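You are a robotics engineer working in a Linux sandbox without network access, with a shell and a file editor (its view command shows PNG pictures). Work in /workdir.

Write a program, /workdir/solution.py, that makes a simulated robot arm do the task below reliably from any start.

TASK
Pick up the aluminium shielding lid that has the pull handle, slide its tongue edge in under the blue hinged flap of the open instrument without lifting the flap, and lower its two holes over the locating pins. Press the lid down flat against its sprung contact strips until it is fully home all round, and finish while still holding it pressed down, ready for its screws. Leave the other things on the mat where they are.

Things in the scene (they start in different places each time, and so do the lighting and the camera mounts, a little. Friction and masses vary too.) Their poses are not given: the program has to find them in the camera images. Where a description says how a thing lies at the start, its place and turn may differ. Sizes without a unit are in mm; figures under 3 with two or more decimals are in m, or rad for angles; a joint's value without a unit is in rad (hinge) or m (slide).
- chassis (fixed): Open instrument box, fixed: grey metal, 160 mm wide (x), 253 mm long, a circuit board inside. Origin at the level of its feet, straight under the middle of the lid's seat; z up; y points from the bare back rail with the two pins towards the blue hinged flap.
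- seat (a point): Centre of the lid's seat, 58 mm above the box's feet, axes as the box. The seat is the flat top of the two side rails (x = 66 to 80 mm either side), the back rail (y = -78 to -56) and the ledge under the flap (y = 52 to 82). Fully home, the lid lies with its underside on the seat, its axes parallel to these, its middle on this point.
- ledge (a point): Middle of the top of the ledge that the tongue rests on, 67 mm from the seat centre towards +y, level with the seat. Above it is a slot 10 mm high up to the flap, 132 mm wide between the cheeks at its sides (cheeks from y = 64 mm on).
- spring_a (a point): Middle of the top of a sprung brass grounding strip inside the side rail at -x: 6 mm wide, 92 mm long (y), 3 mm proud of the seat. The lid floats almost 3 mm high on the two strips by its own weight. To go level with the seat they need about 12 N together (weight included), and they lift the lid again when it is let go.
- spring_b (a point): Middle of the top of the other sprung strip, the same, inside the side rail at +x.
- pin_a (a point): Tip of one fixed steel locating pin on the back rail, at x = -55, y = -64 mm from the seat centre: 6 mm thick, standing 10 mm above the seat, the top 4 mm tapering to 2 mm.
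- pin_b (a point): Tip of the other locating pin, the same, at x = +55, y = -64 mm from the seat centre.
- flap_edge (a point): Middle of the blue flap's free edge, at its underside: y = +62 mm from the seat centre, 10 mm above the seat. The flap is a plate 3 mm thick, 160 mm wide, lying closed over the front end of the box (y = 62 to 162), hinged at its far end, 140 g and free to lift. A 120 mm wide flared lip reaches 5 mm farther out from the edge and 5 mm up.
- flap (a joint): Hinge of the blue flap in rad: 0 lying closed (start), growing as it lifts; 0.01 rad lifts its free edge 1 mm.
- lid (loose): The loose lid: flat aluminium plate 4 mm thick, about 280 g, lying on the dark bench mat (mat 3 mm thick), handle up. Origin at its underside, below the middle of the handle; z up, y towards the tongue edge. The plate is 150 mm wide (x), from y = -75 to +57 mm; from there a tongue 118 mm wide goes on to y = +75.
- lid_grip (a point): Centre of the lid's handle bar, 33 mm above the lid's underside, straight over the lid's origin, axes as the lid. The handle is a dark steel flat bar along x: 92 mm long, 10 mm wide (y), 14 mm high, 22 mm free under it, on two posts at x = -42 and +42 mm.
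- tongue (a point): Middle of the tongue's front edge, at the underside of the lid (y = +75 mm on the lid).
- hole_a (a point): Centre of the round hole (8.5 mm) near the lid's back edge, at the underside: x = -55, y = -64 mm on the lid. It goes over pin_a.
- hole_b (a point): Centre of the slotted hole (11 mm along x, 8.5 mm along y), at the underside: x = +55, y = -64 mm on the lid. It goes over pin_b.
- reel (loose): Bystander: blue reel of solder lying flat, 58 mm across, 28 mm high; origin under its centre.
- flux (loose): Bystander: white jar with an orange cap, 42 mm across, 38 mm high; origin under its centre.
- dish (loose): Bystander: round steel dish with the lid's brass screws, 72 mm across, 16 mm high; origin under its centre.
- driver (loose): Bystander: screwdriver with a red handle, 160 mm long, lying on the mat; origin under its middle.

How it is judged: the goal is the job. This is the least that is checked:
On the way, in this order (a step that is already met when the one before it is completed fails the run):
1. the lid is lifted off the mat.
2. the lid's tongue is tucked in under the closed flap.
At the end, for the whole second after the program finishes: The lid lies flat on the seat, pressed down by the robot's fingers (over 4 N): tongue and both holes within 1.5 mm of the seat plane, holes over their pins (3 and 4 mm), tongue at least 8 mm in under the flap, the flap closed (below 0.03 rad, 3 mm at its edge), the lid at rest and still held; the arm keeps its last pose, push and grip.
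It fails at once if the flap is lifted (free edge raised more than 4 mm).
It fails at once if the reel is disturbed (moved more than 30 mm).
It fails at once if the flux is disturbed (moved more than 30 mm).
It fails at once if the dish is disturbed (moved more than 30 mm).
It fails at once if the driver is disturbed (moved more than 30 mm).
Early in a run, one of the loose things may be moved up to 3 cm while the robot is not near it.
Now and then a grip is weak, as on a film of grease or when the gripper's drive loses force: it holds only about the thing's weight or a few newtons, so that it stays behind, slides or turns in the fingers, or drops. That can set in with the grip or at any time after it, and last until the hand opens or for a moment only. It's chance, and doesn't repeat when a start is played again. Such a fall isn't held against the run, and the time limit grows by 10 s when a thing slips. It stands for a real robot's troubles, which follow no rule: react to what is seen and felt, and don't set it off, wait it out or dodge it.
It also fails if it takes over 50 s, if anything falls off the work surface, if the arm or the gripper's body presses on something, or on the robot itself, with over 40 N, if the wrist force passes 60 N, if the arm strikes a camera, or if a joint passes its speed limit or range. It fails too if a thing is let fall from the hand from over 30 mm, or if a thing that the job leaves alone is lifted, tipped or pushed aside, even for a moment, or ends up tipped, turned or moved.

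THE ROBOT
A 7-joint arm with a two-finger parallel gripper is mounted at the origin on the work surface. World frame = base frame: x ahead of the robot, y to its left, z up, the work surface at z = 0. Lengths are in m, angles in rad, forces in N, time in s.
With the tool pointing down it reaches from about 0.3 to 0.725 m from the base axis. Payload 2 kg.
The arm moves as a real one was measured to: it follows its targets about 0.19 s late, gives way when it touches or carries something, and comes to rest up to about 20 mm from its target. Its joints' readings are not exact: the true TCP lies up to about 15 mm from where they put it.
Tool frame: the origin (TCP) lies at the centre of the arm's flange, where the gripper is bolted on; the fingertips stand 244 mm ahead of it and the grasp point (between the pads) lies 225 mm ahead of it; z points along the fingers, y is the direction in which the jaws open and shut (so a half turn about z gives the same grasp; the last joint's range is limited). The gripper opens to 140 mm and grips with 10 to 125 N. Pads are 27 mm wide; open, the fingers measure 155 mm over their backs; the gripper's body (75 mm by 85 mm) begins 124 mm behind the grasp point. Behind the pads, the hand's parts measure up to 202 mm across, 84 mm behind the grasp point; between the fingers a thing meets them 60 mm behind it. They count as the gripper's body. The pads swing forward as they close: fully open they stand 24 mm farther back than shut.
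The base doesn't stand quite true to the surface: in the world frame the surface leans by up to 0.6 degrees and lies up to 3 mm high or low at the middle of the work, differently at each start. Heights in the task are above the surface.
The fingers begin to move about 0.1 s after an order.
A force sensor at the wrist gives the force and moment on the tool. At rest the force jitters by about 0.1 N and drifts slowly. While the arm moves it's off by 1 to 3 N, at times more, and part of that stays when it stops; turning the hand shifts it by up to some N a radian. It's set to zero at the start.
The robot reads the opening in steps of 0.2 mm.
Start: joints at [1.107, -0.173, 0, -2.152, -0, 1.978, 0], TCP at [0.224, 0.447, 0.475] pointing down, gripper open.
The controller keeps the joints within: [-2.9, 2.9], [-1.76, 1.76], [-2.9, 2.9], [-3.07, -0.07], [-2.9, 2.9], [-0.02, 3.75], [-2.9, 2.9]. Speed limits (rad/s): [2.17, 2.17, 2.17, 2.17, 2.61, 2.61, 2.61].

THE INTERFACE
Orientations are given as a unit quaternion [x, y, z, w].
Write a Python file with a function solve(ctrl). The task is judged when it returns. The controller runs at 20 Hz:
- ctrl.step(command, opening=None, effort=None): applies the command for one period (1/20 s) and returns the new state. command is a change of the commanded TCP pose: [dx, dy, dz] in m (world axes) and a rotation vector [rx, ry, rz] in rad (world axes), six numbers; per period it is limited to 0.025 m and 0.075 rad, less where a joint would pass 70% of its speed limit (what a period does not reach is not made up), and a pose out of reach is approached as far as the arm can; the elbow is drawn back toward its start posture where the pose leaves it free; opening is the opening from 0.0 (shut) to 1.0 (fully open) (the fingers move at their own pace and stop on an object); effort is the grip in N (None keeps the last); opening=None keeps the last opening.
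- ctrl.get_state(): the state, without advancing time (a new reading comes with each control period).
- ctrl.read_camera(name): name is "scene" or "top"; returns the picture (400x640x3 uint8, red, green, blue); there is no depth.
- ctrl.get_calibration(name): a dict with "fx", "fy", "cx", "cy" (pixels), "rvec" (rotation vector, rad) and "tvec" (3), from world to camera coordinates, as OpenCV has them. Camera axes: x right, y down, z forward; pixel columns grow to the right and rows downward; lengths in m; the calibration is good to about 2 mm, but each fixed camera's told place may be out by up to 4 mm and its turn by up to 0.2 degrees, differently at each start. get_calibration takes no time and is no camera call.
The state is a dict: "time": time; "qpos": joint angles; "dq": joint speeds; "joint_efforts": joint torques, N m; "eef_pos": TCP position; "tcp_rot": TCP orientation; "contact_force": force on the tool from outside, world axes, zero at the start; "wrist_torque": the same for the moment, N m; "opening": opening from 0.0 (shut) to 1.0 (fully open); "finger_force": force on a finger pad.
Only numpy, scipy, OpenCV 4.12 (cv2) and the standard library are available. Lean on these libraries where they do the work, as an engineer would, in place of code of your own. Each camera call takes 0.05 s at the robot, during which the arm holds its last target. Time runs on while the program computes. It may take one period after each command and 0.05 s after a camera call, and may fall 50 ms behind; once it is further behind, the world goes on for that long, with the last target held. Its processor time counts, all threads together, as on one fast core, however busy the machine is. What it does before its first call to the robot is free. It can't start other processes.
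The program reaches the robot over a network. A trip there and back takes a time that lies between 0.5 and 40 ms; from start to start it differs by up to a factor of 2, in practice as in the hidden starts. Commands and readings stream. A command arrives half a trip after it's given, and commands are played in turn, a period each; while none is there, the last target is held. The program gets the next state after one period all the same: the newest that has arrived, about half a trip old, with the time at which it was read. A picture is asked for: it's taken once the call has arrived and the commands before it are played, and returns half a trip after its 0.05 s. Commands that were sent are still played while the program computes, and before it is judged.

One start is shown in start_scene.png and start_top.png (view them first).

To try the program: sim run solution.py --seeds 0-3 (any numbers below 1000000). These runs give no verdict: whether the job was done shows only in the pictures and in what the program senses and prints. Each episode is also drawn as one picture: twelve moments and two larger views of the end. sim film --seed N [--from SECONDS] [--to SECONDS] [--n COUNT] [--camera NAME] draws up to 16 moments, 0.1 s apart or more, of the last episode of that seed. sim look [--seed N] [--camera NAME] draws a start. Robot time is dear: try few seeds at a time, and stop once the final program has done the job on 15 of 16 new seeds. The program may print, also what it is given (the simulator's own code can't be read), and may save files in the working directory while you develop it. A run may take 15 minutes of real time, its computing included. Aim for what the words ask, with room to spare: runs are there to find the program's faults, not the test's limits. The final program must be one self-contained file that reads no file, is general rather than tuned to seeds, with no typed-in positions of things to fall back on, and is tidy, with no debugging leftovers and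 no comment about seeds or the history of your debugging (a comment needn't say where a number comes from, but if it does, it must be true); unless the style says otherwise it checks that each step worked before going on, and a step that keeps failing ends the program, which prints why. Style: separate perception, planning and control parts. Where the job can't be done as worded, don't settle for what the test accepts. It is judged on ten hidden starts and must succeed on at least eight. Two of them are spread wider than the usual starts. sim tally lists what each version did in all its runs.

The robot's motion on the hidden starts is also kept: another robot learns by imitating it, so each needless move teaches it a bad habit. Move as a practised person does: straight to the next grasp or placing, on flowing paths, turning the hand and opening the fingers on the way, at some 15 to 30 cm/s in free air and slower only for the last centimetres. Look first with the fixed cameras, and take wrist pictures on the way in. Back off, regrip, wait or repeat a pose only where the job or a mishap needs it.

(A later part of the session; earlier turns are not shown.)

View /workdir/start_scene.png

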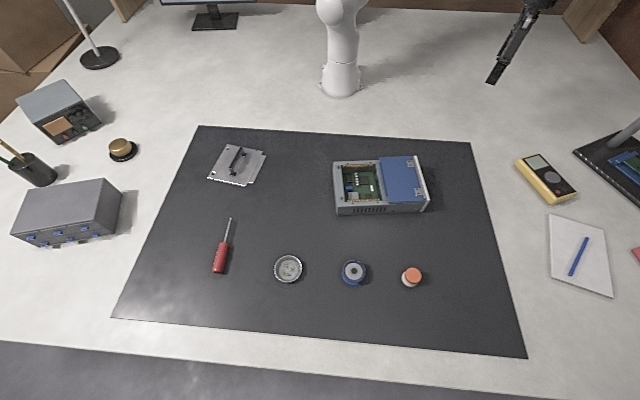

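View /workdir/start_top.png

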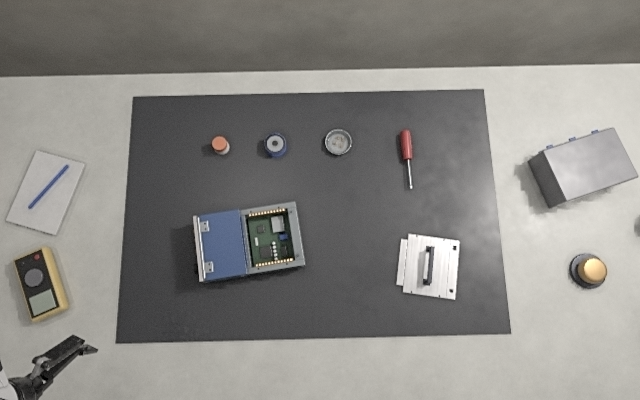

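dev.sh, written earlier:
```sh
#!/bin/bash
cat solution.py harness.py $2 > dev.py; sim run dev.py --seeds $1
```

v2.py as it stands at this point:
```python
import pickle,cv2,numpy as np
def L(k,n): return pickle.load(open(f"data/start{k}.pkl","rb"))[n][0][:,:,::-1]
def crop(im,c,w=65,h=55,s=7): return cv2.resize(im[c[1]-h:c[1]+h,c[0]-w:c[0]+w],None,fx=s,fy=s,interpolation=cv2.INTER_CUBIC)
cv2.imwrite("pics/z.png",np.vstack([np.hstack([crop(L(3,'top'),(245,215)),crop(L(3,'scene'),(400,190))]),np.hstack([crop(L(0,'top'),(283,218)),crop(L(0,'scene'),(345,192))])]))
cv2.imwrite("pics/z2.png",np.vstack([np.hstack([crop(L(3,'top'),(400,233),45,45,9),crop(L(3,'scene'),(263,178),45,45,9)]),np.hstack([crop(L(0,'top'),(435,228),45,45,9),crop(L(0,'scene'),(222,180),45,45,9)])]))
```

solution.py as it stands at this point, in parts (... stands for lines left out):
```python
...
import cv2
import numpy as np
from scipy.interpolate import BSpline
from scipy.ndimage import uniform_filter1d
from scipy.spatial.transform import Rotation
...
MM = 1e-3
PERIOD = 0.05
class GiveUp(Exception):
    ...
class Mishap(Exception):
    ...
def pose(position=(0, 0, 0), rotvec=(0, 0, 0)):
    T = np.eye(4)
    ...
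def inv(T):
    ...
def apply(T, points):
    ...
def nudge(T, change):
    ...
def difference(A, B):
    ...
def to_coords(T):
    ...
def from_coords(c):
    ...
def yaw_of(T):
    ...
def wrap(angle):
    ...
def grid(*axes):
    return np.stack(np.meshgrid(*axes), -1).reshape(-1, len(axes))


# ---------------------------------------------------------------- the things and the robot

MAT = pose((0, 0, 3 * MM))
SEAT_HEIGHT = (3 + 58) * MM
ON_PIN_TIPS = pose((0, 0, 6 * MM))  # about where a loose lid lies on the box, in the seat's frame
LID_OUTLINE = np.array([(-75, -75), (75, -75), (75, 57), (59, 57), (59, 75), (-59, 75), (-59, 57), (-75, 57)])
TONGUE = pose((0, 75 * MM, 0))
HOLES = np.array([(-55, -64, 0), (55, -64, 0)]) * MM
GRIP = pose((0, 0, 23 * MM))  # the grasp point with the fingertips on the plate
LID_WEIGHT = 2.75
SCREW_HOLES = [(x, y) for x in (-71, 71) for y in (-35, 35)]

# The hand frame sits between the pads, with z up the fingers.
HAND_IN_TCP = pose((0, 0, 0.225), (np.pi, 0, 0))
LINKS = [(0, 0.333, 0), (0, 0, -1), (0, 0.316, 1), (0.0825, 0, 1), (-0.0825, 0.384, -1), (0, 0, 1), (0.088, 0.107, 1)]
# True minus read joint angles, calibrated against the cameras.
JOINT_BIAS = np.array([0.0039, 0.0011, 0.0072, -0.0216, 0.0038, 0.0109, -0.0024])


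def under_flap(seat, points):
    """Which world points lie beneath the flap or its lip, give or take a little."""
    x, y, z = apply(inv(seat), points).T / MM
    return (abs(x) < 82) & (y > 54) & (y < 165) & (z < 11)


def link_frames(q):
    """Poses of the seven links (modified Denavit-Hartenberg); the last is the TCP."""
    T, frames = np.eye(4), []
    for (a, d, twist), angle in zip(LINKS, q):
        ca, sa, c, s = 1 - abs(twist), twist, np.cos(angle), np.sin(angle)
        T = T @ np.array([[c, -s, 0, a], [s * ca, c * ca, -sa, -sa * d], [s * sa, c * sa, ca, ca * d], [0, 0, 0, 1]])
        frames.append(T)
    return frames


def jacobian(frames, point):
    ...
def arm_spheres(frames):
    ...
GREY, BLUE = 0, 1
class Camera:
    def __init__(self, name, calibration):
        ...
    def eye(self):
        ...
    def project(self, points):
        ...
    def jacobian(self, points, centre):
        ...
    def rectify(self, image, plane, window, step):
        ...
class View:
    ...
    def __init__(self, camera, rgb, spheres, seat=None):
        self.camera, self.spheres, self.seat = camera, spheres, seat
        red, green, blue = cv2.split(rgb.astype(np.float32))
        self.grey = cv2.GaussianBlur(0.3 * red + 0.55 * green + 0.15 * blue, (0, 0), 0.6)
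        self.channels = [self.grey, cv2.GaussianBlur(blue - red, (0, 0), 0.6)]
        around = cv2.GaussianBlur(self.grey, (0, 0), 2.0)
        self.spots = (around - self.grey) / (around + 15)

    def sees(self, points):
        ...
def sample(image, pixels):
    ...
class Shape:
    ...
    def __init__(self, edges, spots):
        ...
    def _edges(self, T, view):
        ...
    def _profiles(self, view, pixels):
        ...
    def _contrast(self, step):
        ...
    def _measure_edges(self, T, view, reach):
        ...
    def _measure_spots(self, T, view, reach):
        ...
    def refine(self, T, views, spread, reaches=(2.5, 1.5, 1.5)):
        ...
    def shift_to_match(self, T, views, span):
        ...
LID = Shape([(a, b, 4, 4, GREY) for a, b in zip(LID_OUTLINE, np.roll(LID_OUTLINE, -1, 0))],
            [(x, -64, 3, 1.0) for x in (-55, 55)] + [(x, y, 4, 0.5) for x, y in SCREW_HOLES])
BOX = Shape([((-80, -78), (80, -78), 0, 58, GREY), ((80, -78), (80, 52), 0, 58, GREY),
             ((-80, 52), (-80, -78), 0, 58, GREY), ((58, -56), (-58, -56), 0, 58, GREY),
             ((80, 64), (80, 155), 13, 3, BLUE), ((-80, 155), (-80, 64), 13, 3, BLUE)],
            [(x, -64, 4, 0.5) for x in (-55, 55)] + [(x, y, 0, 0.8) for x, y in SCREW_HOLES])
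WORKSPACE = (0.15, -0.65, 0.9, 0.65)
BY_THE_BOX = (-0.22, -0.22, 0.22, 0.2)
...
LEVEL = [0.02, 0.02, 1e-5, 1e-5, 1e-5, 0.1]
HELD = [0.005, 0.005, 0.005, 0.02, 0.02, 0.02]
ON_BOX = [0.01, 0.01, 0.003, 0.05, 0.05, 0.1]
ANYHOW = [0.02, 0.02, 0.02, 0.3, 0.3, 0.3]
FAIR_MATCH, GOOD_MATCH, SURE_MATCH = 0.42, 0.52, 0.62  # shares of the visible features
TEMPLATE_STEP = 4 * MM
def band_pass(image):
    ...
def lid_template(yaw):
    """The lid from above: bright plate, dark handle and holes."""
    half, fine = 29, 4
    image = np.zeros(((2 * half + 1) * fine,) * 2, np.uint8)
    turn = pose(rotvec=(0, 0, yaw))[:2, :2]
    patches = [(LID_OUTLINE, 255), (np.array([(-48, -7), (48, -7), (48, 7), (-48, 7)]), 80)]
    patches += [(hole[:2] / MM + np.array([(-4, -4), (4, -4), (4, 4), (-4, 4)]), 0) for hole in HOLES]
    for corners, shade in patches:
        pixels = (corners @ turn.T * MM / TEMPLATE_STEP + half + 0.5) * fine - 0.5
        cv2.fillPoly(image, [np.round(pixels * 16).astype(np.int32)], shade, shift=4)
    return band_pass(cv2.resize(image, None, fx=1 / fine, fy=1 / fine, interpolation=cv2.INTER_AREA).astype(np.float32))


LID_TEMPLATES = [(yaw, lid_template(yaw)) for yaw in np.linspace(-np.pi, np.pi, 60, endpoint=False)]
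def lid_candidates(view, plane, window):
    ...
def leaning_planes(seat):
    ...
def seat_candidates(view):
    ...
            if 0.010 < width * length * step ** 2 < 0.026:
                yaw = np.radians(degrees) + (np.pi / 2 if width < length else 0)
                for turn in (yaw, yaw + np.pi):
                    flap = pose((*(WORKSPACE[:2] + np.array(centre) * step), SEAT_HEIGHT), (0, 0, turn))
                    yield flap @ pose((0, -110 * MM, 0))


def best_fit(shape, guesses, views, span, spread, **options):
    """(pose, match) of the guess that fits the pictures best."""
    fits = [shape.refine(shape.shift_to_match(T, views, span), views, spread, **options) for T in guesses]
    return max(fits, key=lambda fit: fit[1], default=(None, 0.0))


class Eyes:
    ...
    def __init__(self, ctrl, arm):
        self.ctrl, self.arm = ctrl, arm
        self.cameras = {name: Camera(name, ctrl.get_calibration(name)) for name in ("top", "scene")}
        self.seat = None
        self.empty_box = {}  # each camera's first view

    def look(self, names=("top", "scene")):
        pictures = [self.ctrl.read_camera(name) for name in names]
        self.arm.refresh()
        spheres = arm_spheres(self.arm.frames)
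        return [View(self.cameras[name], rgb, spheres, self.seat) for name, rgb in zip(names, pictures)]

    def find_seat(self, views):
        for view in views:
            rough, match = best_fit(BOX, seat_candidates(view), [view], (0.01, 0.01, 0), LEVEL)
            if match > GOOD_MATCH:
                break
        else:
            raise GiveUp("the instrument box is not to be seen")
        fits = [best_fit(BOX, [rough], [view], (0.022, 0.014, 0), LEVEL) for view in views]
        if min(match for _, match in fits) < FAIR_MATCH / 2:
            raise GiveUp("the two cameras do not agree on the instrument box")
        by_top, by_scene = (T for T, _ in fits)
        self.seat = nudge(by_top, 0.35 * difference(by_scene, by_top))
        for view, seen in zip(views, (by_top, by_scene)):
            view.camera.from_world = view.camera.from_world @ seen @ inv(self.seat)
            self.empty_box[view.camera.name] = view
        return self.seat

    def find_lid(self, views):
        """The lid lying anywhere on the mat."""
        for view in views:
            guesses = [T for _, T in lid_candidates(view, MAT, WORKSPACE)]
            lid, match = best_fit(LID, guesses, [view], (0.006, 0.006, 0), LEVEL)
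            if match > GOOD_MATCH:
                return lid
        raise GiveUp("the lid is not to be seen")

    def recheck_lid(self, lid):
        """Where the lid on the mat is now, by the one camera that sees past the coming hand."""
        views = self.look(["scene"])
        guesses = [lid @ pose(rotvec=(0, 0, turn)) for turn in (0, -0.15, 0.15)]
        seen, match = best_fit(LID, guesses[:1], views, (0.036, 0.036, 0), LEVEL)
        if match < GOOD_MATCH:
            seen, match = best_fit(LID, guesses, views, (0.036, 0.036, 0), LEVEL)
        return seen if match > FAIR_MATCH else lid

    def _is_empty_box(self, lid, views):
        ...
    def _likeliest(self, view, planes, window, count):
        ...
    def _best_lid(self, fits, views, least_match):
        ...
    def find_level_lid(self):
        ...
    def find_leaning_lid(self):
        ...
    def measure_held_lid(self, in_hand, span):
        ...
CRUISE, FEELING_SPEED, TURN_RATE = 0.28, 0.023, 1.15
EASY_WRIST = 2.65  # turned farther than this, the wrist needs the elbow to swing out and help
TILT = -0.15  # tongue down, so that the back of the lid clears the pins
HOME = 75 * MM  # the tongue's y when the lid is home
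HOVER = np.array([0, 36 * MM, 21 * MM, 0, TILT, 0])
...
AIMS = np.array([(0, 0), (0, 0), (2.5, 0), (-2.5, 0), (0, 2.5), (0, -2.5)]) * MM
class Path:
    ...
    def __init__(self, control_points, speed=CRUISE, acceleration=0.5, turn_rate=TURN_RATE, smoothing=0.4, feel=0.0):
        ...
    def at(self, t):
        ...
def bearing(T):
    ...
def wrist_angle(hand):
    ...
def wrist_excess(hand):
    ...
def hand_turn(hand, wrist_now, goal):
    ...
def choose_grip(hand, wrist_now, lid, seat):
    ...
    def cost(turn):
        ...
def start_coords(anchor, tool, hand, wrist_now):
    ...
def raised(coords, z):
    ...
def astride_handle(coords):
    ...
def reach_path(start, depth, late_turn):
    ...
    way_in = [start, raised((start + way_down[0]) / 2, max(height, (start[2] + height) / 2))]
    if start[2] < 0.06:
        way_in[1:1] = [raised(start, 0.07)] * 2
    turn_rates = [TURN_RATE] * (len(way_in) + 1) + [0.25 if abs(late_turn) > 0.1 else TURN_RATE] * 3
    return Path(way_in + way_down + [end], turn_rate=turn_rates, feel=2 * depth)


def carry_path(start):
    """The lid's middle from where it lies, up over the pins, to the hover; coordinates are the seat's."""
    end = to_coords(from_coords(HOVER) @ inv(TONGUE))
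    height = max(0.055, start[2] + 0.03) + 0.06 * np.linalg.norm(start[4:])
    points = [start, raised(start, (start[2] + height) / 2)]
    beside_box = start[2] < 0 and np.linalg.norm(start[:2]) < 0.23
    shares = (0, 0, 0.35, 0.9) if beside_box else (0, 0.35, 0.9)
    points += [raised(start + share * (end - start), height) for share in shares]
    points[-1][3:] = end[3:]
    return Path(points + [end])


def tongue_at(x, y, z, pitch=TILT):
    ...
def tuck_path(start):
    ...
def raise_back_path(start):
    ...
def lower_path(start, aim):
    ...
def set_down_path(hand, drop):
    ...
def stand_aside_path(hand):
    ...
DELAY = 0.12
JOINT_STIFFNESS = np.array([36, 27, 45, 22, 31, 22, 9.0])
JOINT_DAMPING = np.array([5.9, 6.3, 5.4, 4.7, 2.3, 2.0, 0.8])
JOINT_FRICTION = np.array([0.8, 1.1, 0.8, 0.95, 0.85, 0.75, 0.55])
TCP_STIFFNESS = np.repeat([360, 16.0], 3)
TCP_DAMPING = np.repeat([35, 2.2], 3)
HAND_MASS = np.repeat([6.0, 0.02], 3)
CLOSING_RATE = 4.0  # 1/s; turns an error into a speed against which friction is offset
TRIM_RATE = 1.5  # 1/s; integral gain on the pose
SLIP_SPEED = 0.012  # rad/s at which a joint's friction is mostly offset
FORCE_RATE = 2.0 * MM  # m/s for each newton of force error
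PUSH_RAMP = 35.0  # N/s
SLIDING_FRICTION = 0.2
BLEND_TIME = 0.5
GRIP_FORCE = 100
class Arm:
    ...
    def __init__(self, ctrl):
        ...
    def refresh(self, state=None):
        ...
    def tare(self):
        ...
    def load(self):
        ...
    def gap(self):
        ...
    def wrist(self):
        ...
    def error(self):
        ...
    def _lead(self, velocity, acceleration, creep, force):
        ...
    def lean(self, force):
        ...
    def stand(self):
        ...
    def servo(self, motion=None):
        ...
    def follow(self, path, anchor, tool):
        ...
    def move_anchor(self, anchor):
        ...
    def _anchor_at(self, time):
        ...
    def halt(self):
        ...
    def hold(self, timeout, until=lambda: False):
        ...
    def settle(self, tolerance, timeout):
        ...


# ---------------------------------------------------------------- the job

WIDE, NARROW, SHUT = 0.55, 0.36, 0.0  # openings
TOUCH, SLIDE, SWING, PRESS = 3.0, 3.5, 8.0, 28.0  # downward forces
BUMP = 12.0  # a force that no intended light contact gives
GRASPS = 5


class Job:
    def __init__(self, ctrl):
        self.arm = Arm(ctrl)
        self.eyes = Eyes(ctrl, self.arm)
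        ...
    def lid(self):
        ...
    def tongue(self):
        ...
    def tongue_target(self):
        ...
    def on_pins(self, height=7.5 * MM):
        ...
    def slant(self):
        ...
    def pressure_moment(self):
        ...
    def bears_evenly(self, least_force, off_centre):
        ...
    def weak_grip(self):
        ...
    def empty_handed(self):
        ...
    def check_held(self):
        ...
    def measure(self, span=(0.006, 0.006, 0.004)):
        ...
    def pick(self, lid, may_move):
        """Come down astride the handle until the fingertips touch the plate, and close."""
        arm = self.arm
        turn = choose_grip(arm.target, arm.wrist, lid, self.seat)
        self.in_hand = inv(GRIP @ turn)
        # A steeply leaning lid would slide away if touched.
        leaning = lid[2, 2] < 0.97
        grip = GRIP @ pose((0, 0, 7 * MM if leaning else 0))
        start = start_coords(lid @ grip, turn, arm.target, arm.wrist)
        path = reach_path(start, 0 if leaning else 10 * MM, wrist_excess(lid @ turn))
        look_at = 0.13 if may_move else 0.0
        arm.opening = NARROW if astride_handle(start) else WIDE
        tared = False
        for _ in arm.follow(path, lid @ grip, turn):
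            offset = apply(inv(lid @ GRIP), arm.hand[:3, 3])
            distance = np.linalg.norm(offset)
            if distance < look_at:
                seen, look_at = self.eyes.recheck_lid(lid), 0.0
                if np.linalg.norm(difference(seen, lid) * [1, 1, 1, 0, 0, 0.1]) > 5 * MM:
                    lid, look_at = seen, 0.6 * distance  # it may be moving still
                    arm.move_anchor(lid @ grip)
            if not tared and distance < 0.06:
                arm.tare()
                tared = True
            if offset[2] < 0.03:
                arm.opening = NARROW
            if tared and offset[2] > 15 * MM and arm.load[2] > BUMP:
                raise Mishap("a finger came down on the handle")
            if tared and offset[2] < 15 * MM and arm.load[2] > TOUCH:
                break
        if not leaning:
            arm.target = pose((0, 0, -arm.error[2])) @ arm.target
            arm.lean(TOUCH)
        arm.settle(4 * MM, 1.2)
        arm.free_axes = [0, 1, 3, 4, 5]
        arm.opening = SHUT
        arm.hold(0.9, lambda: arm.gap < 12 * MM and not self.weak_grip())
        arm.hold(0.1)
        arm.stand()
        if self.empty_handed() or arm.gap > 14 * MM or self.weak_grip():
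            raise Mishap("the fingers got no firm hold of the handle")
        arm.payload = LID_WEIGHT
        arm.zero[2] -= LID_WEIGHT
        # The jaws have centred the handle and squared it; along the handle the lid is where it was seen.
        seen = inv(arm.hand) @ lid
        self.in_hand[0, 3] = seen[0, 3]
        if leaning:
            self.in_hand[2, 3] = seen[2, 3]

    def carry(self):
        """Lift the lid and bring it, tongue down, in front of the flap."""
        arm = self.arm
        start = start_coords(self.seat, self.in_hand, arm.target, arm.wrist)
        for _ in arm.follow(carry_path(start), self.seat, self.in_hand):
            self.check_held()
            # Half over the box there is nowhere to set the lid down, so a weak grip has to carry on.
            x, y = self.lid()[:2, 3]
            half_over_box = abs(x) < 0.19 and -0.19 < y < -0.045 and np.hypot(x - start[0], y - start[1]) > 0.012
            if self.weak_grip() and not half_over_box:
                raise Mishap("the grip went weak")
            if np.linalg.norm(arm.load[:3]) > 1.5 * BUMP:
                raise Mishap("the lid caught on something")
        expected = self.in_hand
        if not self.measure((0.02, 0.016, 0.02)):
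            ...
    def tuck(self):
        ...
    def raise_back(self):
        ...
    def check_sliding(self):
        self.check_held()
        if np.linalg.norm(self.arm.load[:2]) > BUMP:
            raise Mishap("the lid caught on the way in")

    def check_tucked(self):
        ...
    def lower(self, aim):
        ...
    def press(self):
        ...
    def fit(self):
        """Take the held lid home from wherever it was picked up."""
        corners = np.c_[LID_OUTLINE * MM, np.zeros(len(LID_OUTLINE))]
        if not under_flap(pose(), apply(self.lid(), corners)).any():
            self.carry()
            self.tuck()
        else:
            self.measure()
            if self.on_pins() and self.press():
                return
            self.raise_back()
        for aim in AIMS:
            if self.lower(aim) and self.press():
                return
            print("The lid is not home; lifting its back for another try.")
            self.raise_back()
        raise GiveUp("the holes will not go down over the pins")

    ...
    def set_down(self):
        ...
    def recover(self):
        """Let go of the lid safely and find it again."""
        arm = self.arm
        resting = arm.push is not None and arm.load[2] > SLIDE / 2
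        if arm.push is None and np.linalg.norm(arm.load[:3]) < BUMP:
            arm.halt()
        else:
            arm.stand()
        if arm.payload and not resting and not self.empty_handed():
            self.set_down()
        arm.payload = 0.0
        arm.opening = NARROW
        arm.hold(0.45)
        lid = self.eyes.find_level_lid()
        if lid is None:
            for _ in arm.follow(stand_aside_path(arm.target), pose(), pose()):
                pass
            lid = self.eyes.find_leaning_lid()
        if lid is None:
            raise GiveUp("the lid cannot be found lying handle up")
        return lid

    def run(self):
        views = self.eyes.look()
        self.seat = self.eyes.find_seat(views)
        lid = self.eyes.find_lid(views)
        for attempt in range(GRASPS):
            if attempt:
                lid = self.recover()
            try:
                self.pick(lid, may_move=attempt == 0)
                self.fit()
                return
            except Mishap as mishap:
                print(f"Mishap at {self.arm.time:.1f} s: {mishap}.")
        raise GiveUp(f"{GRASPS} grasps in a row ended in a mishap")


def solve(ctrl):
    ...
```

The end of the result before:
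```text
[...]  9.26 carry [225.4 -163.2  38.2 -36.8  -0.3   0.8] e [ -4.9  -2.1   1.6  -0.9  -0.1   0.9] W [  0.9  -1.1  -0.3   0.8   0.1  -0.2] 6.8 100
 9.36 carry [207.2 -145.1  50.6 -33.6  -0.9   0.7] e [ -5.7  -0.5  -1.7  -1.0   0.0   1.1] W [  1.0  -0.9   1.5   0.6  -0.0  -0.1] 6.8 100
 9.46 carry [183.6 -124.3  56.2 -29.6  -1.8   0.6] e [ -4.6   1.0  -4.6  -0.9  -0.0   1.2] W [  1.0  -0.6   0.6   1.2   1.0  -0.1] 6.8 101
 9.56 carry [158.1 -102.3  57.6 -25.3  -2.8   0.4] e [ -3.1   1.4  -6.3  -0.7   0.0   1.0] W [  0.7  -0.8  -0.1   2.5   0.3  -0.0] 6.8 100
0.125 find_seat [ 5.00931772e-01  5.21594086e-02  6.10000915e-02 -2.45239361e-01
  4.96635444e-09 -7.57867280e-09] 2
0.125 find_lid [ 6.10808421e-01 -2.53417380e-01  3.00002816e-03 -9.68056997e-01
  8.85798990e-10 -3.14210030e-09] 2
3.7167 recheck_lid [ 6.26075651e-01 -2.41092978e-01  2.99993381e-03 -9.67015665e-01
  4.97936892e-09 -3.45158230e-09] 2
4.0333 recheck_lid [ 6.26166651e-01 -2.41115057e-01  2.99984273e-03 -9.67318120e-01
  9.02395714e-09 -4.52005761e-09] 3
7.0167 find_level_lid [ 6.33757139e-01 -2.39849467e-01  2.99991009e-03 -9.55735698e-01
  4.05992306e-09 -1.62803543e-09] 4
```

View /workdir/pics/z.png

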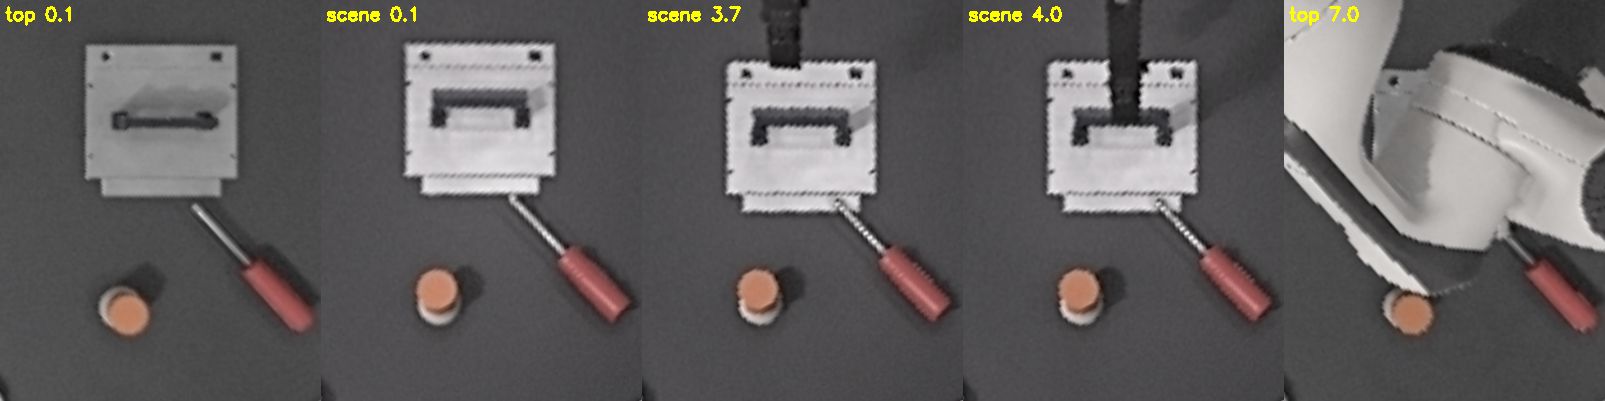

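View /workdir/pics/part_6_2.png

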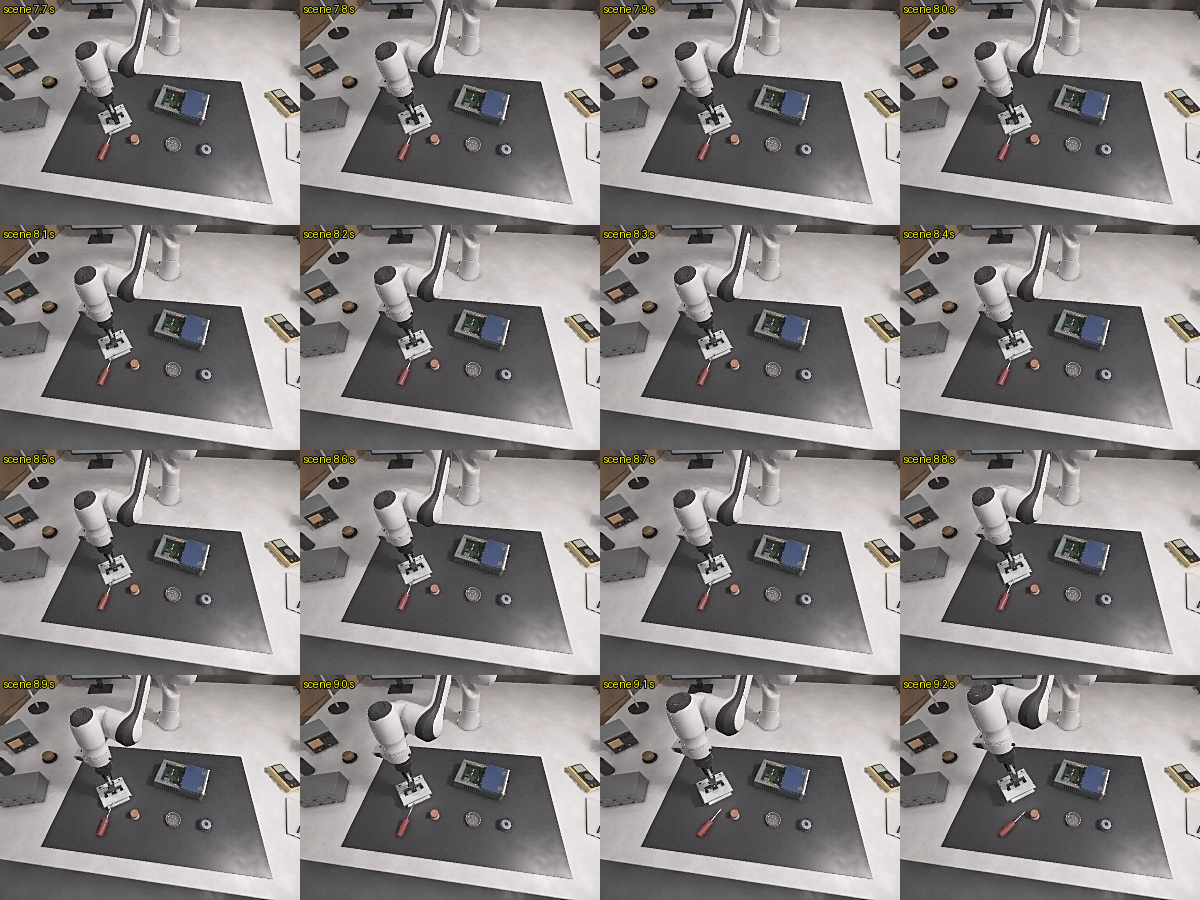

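```bash
cd /workdir && cp solution.py v22.py && python3 - <<'E'
s=open('solution.py').read()
def rep(a,b):
    global s
    assert s.count(a)==1,a
    s=s.replace(a,b)
rep('''for y in (-35, 35)]

# The hand''','''for y in (-35, 35)]
BOX_OUTLINE = np.array([(-80, -78), (80, -78), (80, 175), (-80, 175)])
# The screwdriver's shaft stands clear of the mat, so the lid's plate can get beneath it.
SHAFT_HEIGHT = (3 + 12) * MM
SHAFT_STATIONS = np.linspace(46, 118, 19) * MM  # from the middle of its handle to its tip

# The hand''')
rep('''def link_frames(q):''','''def clearance(outline, T, points):
    """How far world points stay outside an outline (in mm) at pose T, seen from above; negative if inside."""
    contour = outline.astype(np.float32)
    return min(-cv2.pointPolygonTest(contour, (x, y), True) for x, y, _ in apply(inv(T), points) / MM) * MM


def link_frames(q):''')
rep('''        around = cv2.GaussianBlur(self.grey''','''        self.redness = (red - green) / (red + 20)
        around = cv2.GaussianBlur(self.grey''')
rep('''def best_fit(shape''','''def driver_shaft(view):
    """Points along the screwdriver's shaft, the thin line that runs on from a long red patch, or None."""
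    step = 2 * MM
    flat = view.camera.rectify(view.redness, pose((0, 0, SHAFT_HEIGHT)), WORKSPACE, step)
    for contour in cv2.findContours((flat > 0.3).astype(np.uint8), cv2.RETR_EXTERNAL, cv2.CHAIN_APPROX_SIMPLE)[0]:
        centre, (width, length), degrees = cv2.minAreaRect(contour)
        if 0.068 < max(width, length) * step < 0.1 and 0.014 < min(width, length) * step < 0.038:
            middle = np.r_[WORKSPACE[:2] + np.array(centre) * step, SHAFT_HEIGHT]
            yaw = np.radians(degrees) + (np.pi / 2 if width < length else 0)
            yaws = yaw + grid([0, np.pi], np.linspace(-0.15, 0.15, 15)).sum(1)
            shafts = middle + SHAFT_STATIONS[:, None] * np.c_[np.cos(yaws), np.sin(yaws), 0 * yaws][:, None]
            shine = -np.median(sample(view.spots, view.camera.project(shafts)), axis=1)
            return shafts[np.argmax(shine)]
    return None


def best_fit(shape''')
open('solution.py','w').write(s)
E
cat > tdrv.py <<'E'
import pickle,glob,time
from solution import *
tiles=[]
for f in sorted(glob.glob('data/run*.pkl')):
    d=pickle.load(open(f,'rb'))
    if 'lids' not in d or len(d['lids'])<3: continue
    lid=d['lids'][2][2];r=[];ims=[]
    for n,im,st in d['shots'][:3]:
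        c=Camera(n,d['cal'][n]);c.from_world=d['cams'][n]
        v=View(c,im,arm_spheres(link_frames(st['qpos'])));t=time.process_time();s=driver_shaft(v);dt=time.process_time()-t;r.append(s)
    print(f,[None if s is None else (np.round(s[-1,:2]*1e3).tolist(),round(clearance(LID_OUTLINE,lid,s)*1e3)) for s in r],'%.1f ms'%(dt*1e3))
    s=r[2] if r[2] is not None else r[0]
    if s is not None:
        t=c.rectify(im[...,::-1].copy(),pose(s[0]),(-.13,-.13,.13,.13),.001)
        for p in s[[0,-1]]: cv2.circle(t,tuple(int(x) for x in (p-s[0])[:2]*1e3+130),4,(0,255,0),1)
        tiles.append(t)
while len(tiles)%7: tiles.append(tiles[0]*0)
cv2.imwrite('pics/z.png',np.vstack([np.hstack(tiles[i:i+7]) for i in range(0,len(tiles),7)]))
E
python3 tdrv.py
```

View /workdir/pics/z.png

```text
data/run490076.pkl [([693.0, -229.0], 8), ([690.0, -227.0], 4), ([690.0, -229.0], 5)] 3.0 ms
data/run492013.pkl [([629.0, -257.0], 98), ([627.0, -256.0], 96), ([627.0, -258.0], 95)] 3.0 ms
data/run494089.pkl [([667.0, -303.0], 121), ([663.0, -302.0], 117), ([665.0, -301.0], 120)] 3.0 ms
data/run495160.pkl [([689.0, -249.0], 31), ([691.0, -253.0], 31), ([692.0, -253.0], 32)] 3.0 ms
data/run500052.pkl [([700.0, -230.0], -8), ([697.0, -230.0], -10), ([697.0, -231.0], -10)] 3.0 ms
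data/run506043.pkl [([687.0, -263.0], 76), ([688.0, -267.0], 75), ([688.0, -266.0], 75)] 3.0 ms
data/run512156.pkl [([685.0, -213.0], 241), ([684.0, -217.0], 239), ([684.0, -217.0], 240)] 2.9 ms
data/run513000.pkl [([679.0, -259.0], 6), ([681.0, -260.0], 9), ([681.0, -260.0], 9)] 2.9 ms
data/run523094.pkl [([688.0, -223.0], 249), ([685.0, -225.0], 245), ([684.0, -225.0], 245)] 3.0 ms
data/run533020.pkl [([689.0, -206.0], 131), ([693.0, -208.0], 133), ([693.0, -207.0], 133)] 3.0 ms
data/run537060.pkl [([665.0, -240.0], 19), ([665.0, -239.0], 19), ([663.0, -240.0], 18)] 2.9 ms
data/run547039.pkl [([678.0, -261.0], 166), ([675.0, -264.0], 163), ([677.0, -263.0], 165)] 2.9 ms
data/run554205.pkl [([687.0, -248.0], 149), ([685.0, -247.0], 148), ([685.0, -248.0], 148)] 3.1 ms
data/run560005.pkl [([690.0, -248.0], 151), ([689.0, -250.0], 151), ([689.0, -249.0], 151)] 2.8 ms
data/run573037.pkl [([651.0, -269.0], 133), ([647.0, -271.0], 129), ([648.0, -271.0], 130)] 3.0 ms
data/run588069.pkl [([671.0, -277.0], 111), ([671.0, -277.0], 110), ([668.0, -278.0], 108)] 2.7 ms
data/run595044.pkl [([704.0, -261.0], 104), ([700.0, -264.0], 101), ([700.0, -264.0], 101)] 3.1 ms
data/run600026.pkl [([698.0, -176.0], 110), ([693.0, -173.0], 108), ([693.0, -175.0], 106)] 2.9 ms
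data/run615050.pkl [([652.0, -206.0], 190), ([651.0, -207.0], 188), ([651.0, -207.0], 188)] 3.0 ms
data/run617155.pkl [([655.0, -274.0], 132), ([652.0, -273.0], 128), ([652.0, -273.0], 128)] 3.0 ms
data/run621043.pkl [([650.0, -186.0], 57), ([651.0, -188.0], 58), ([651.0, -188.0], 58)] 3.0 ms
data/run638083.pkl [([654.0, -253.0], 142), ([653.0, -255.0], 140), ([653.0, -254.0], 141)] 3.1 ms
```

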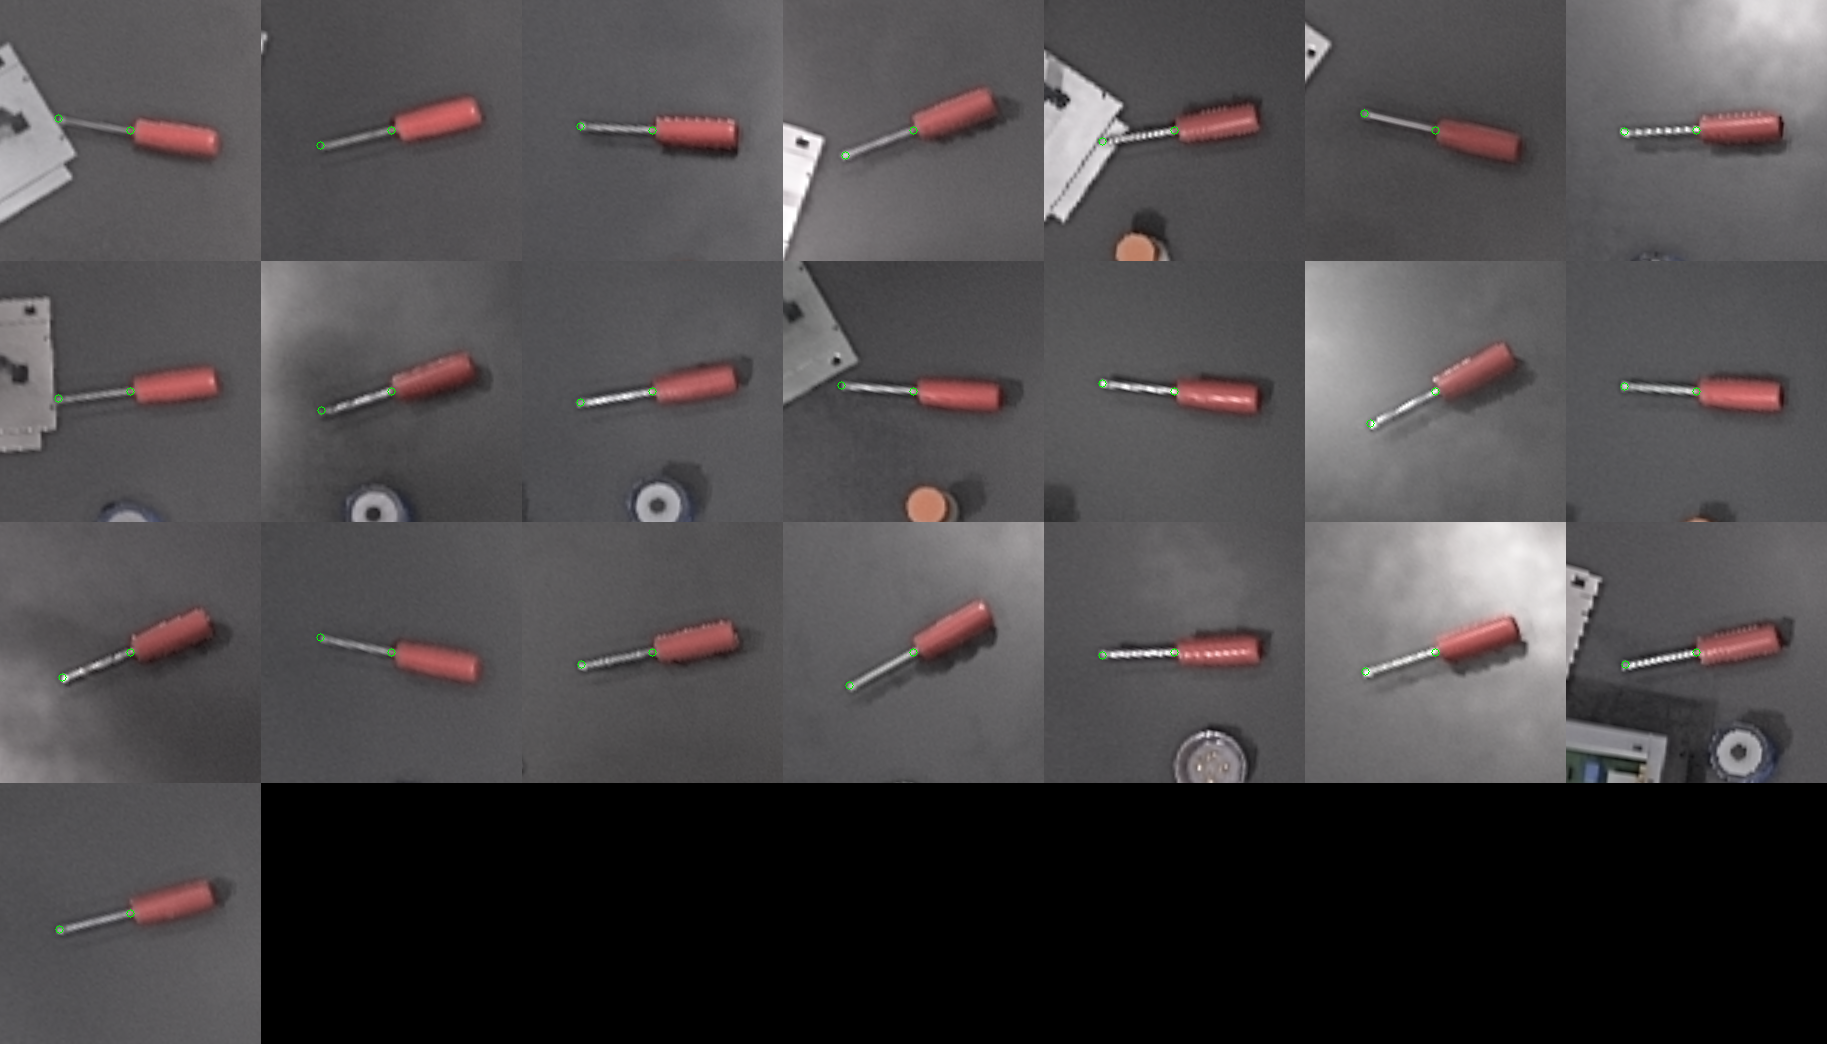

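```bash
cd /workdir && python3 - <<'E'
s=open('solution.py').read()
def rep(a,b):
    global s
    assert s.count(a)==1,a
    s=s.replace(a,b)
rep('''ON_PIN_TIPS = pose''','''ON_SPRINGS = pose((0, 0, 3 * MM))
ON_PIN_TIPS = pose''')
rep('''def clearance(outline''','''def corners(outline, T):
    return apply(T, np.c_[outline * MM, np.zeros(len(outline))])


def clearance(outline''')
rep('''        corners = np.c_[LID_OUTLINE * MM, np.zeros(len(LID_OUTLINE))]
        if not under_flap(pose(), apply(self.lid(), corners)).any():''','''        if not under_flap(pose(), corners(LID_OUTLINE, self.lid())).any():''')
rep('''    for corners, shade in patches:
        pixels = (corners @''','''    for outline, shade in patches:
        pixels = (outline @''')
rep('''        self.seat = None
        self.empty_box''','''        self.seat = None
        self.shaft = None  # the screwdriver's, as last seen
        self.empty_box''')
rep('''    def find_seat(self, views):''','''    def _note_driver(self, views):
        for shaft in map(driver_shaft, views):
            if shaft is not None:
                self.shaft = shaft

    def find_seat(self, views):''')
rep('''        """The lid lying anywhere on the mat."""
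''','''        """The lid lying anywhere on the mat."""
        self._note_driver(views)
''')
rep('''        views = self.look(["scene"])
''','''        views = self.look(["scene"])
        self._note_driver(views)
''')
rep('''def carry_path(start):''','''def way_out(lid, shaft, seat):
    """The shortest slide that takes a lid on the mat from under the screwdriver's shaft, or None if it is free."""
    if shaft is None or lid[2, 3] > 10 * MM or clearance(LID_OUTLINE, lid, shaft) > 7 * MM:
        return None
    away = (shaft[-1] - shaft[0]) / np.linalg.norm(shaft[-1] - shaft[0])
    directions = [apply(pose(rotvec=(0, 0, turn)), away) for turn in (0, 0.4, -0.4, 0.8, -0.8, 1.2, -1.2)]
    lid_corners, box_corners = corners(LID_OUTLINE, lid), corners(BOX_OUTLINE, seat)
    for distance in np.arange(10, 100, 5) * MM:
        for shift in distance * np.array(directions):
            if (clearance(LID_OUTLINE, lid, shaft - shift) > 15 * MM
                    and clearance(LID_OUTLINE, lid, box_corners - shift) > 5 * MM
                    and clearance(BOX_OUTLINE, seat, lid_corners + shift) > 5 * MM):
                return shift
    raise GiveUp("the lid is caught between the screwdriver and the box")


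def slide_path(hand, shift):
    start = to_coords(hand)
    return Path([start, start + np.r_[shift, 0, 0, 0]], speed=0.06, acceleration=0.25, smoothing=0.3)


def carry_path(start):''')
rep('''        """Come down astride the handle until the fingertips touch the plate, and close."""''',
'''        """Come down astride the handle until the fingertips touch the plate, and close; returns where the lid lay."""''')
rep('''            self.in_hand[2, 3] = seen[2, 3]
''','''            self.in_hand[2, 3] = seen[2, 3]
        return lid

    def draw_clear(self, lid):
        """If lifting the lid would lift the screwdriver too, first slide it out over the mat."""
        arm = self.arm
        shift = way_out(lid, self.eyes.shaft, self.seat)
        if shift is None:
            return
        arm.lean(SLIDE)
        for _ in arm.follow(slide_path(arm.target, shift), pose(), pose()):
            self.check_sliding()
        arm.settle(5 * MM, 1.0)
        arm.stand()
        if self.weak_grip():
            raise Mishap("the grip went weak")
''')
rep('raise Mishap("the lid caught on the way in")','raise Mishap("the lid caught as it slid")')
rep('''        if arm.push is None and np.linalg.norm(arm.load[:3]) < BUMP:
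            arm.halt()''','''        seated = resting and not self.empty_handed() and self.on_pins()
        if arm.push is None and np.linalg.norm(arm.load[:3]) < BUMP:
            arm.halt()''')
rep('''        arm.hold(0.45)
''','''        arm.hold(0.45)
        if seated:
            return self.seat @ ON_SPRINGS
''')
rep('''                self.pick(lid, may_move=attempt == 0)
''','''                lid = self.pick(lid, may_move=attempt == 0)
                self.draw_clear(lid)
''')
rep('GRASPS = 5','GRASPS = 7')
open('solution.py','w').write(s)
E
python3 - <<'E'
import sys;sys.path.insert(0,'/workdir')
import pickle,glob,time
from solution import *
for k in ['490076','500052','513000','621043']:
    d=pickle.load(open(f'/workdir/data/run{k}.pkl','rb'));n,im,st=d['shots'][2]
    c=Camera(n,d['cal'][n]);c.from_world=d['cams'][n]
    s=driver_shaft(View(c,im,None));t=time.process_time();print(k,way_out(d['lids'][2][2],s,d['seat']),time.process_time()-t)
E
ls *.py; head -30 inj*.py; ./dev.sh 2
```

```text
490076 [-0.00804077  0.00594525  0.        ] 0.0015430320000000552
500052 [-0.02912887 -0.00717697  0.        ] 0.001484375999999843
513000 None 0.00016841899999997523
621043 None 0.0001596470000000405
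cal.py
dev.py
dyn.py
e1.py
e2.py
ends.py
fake.py
grab.py
harness.py
inj.py
inj_lean.py
inj_pin.py
inj_t.py
inj_w.py
inj_weak.py
inj_x.py
kin.py
ov.py
ov2.py
per0.py
per1.py
pl.py
sid.py
sid2.py
sid3.py
solution.py
t1.py
t2.py
t3.py
t4.py
tdrv.py
tune.py
v.py
v2.py
v22.py
v3.py
v4.py
==> inj.py <==

_I=dict(n=0)
def inject(j,ph,k):
    if _I['n']==0 and ph==PH and j.lid()[1,3]>Y or 0<_I['n']<3:
        _I['n']+=1;k=dict(k,opening=.3)
        if _I['n']==1:print('INJECT',j.arm.time,j.lid()[:3,3]*1e3)
    return k
PH='carry';Y=-0.145

==> inj_lean.py <==

_c=Job.carry;_n=[0]
def carry(s):
    if _n[0]: return _c(s)
    _n[0]=1;a=s.arm;st=start_coords(s.seat,s.in_hand,a.target,a.state['qpos'][6]);th=.5
    # lower edge on the mat, plate on the box's back edge
    T=pose((.01,-.078,.003),(th,0,0))@pose((0,.075-.058/np.sin(th),0),(0,0,0));g=to_coords(T)
    for _ in a.follow(Path([st,raised(st,.05),raised(g,.05),raised(g,g[2]+.03),g],feel=.01),s.seat,s.in_hand):pass
    a.opening=NARROW;a.hold(.5);a.payload=0
    c=to_coords(a.target)
    for _ in a.follow(straight_path(c,a.target[:3,2]*.08),np.eye(4),np.eye(4)):pass
    raise Mishap('injected lean')
Job.carry=carry

==> inj_pin.py <==

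AIMS[0]=(0,-.008)

==> inj_t.py <==

_I=dict(n=0)
def inject(j,ph,k):
    if _I['n']==0 and ph==PH and j.lid()[1,3]>Y or 0<_I['n']<3:
        _I['n']+=1;k=dict(k,opening=.3)
        if _I['n']==1:print('INJECT',j.arm.time,j.lid()[:3,3]*1e3)
    return k

==> inj_w.py <==

_w0=Job.weak_grip;_todo=['carry','press']
def weak(s):
    ph=phase()
    if _todo and ph==_todo[0] and (ph=='press' or s.lid()[2,3]>.045):
        _todo.pop(0);print('INJECT weak reading',ph);return True
    return _w0(s)
Job.weak_grip=weak

==> inj_weak.py <==

_I=dict(on=0)
def inject(j,ph,k):
    if _I['on']==0 and ph=='tuck' and j.tongue()[1]>.06:_I['on']=1;print('INJECT weak',j.arm.time)
    if _I['on']==1 and k['opening']>0:_I['on']=2
    return dict(k,effort=10) if _I['on']==1 else k

==> inj_x.py <==

_ct=Job.check_tucked;_n=[0]
def ct(s):
    _ct(s);_n[0]+=1
    if _n[0]==1:raise Mishap('injected at tuck')
Job.check_tucked=ct
seed 2: ran (15.19 s, 0.11 s of it while the program computed)
  peaks (forces smoothed over 0.04 s; joint_speed as a share of its limit): {'wrist_N': 30.8, 'joint_speed': 0.34}
  printed:
    0.12 find_seat [500.9  52.2  61.0 -14.1   0.0  -0.0] 0.76 cpu 55
    0.12 find_lid [ 610.8 -253.4    3.0  -55.5    0.0   -0.0] 0.87 cpu 79
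    3.66 recheck_lid [ 626.1 -241.1    3.0  -55.4    0.0   -0.0] 0.66 cpu 25
    3.98 recheck_lid [ 626.2 -241.1    3.0  -55.5    0.0   -0.0] 0.67 cpu 22
    9.56 carry exp [-2.7 35.6 20.5  0.2 -8.6  0.1] seen [ 3.4 38.2 21.9  0.5 -8.4  0.2] 0.85 F [ 0.1  0.4 -0.6] M [ 3.3 -0.4  0.2] cpu 37
    11.40 tuck exp [ 0.8 75.9  0.3  0.0 -8.6 -0.2] seen [ 2.1 75.4  0.5 -0.3 -8.2 -0.5] 0.79 F [0.2 0.2 3.8] M [ 2.8 -1.5  0.1] cpu 28
    13.88 press exp [-0.3 73.9 -0.7 -0.3 -0.2  0.1] seen [ 0.7 74.3  0.5  0.2 -0.1 -0.4] 0.71 F [-3.7 -1.5 31.1] M [ 0.1 -4.9 -0.7] cpu 30
    The lid is home, held down with 31 N.
    log 500052 q7max 0.57 [('pick', 0.3), ('draw_clear', 5.6), ('carry', 6.8), ('tuck', 9.6), ('lower', 11.4), ('press', 12.9)]
seed 2 drawn, picture: /workdir/pics/film_62_2.png
1 run
```

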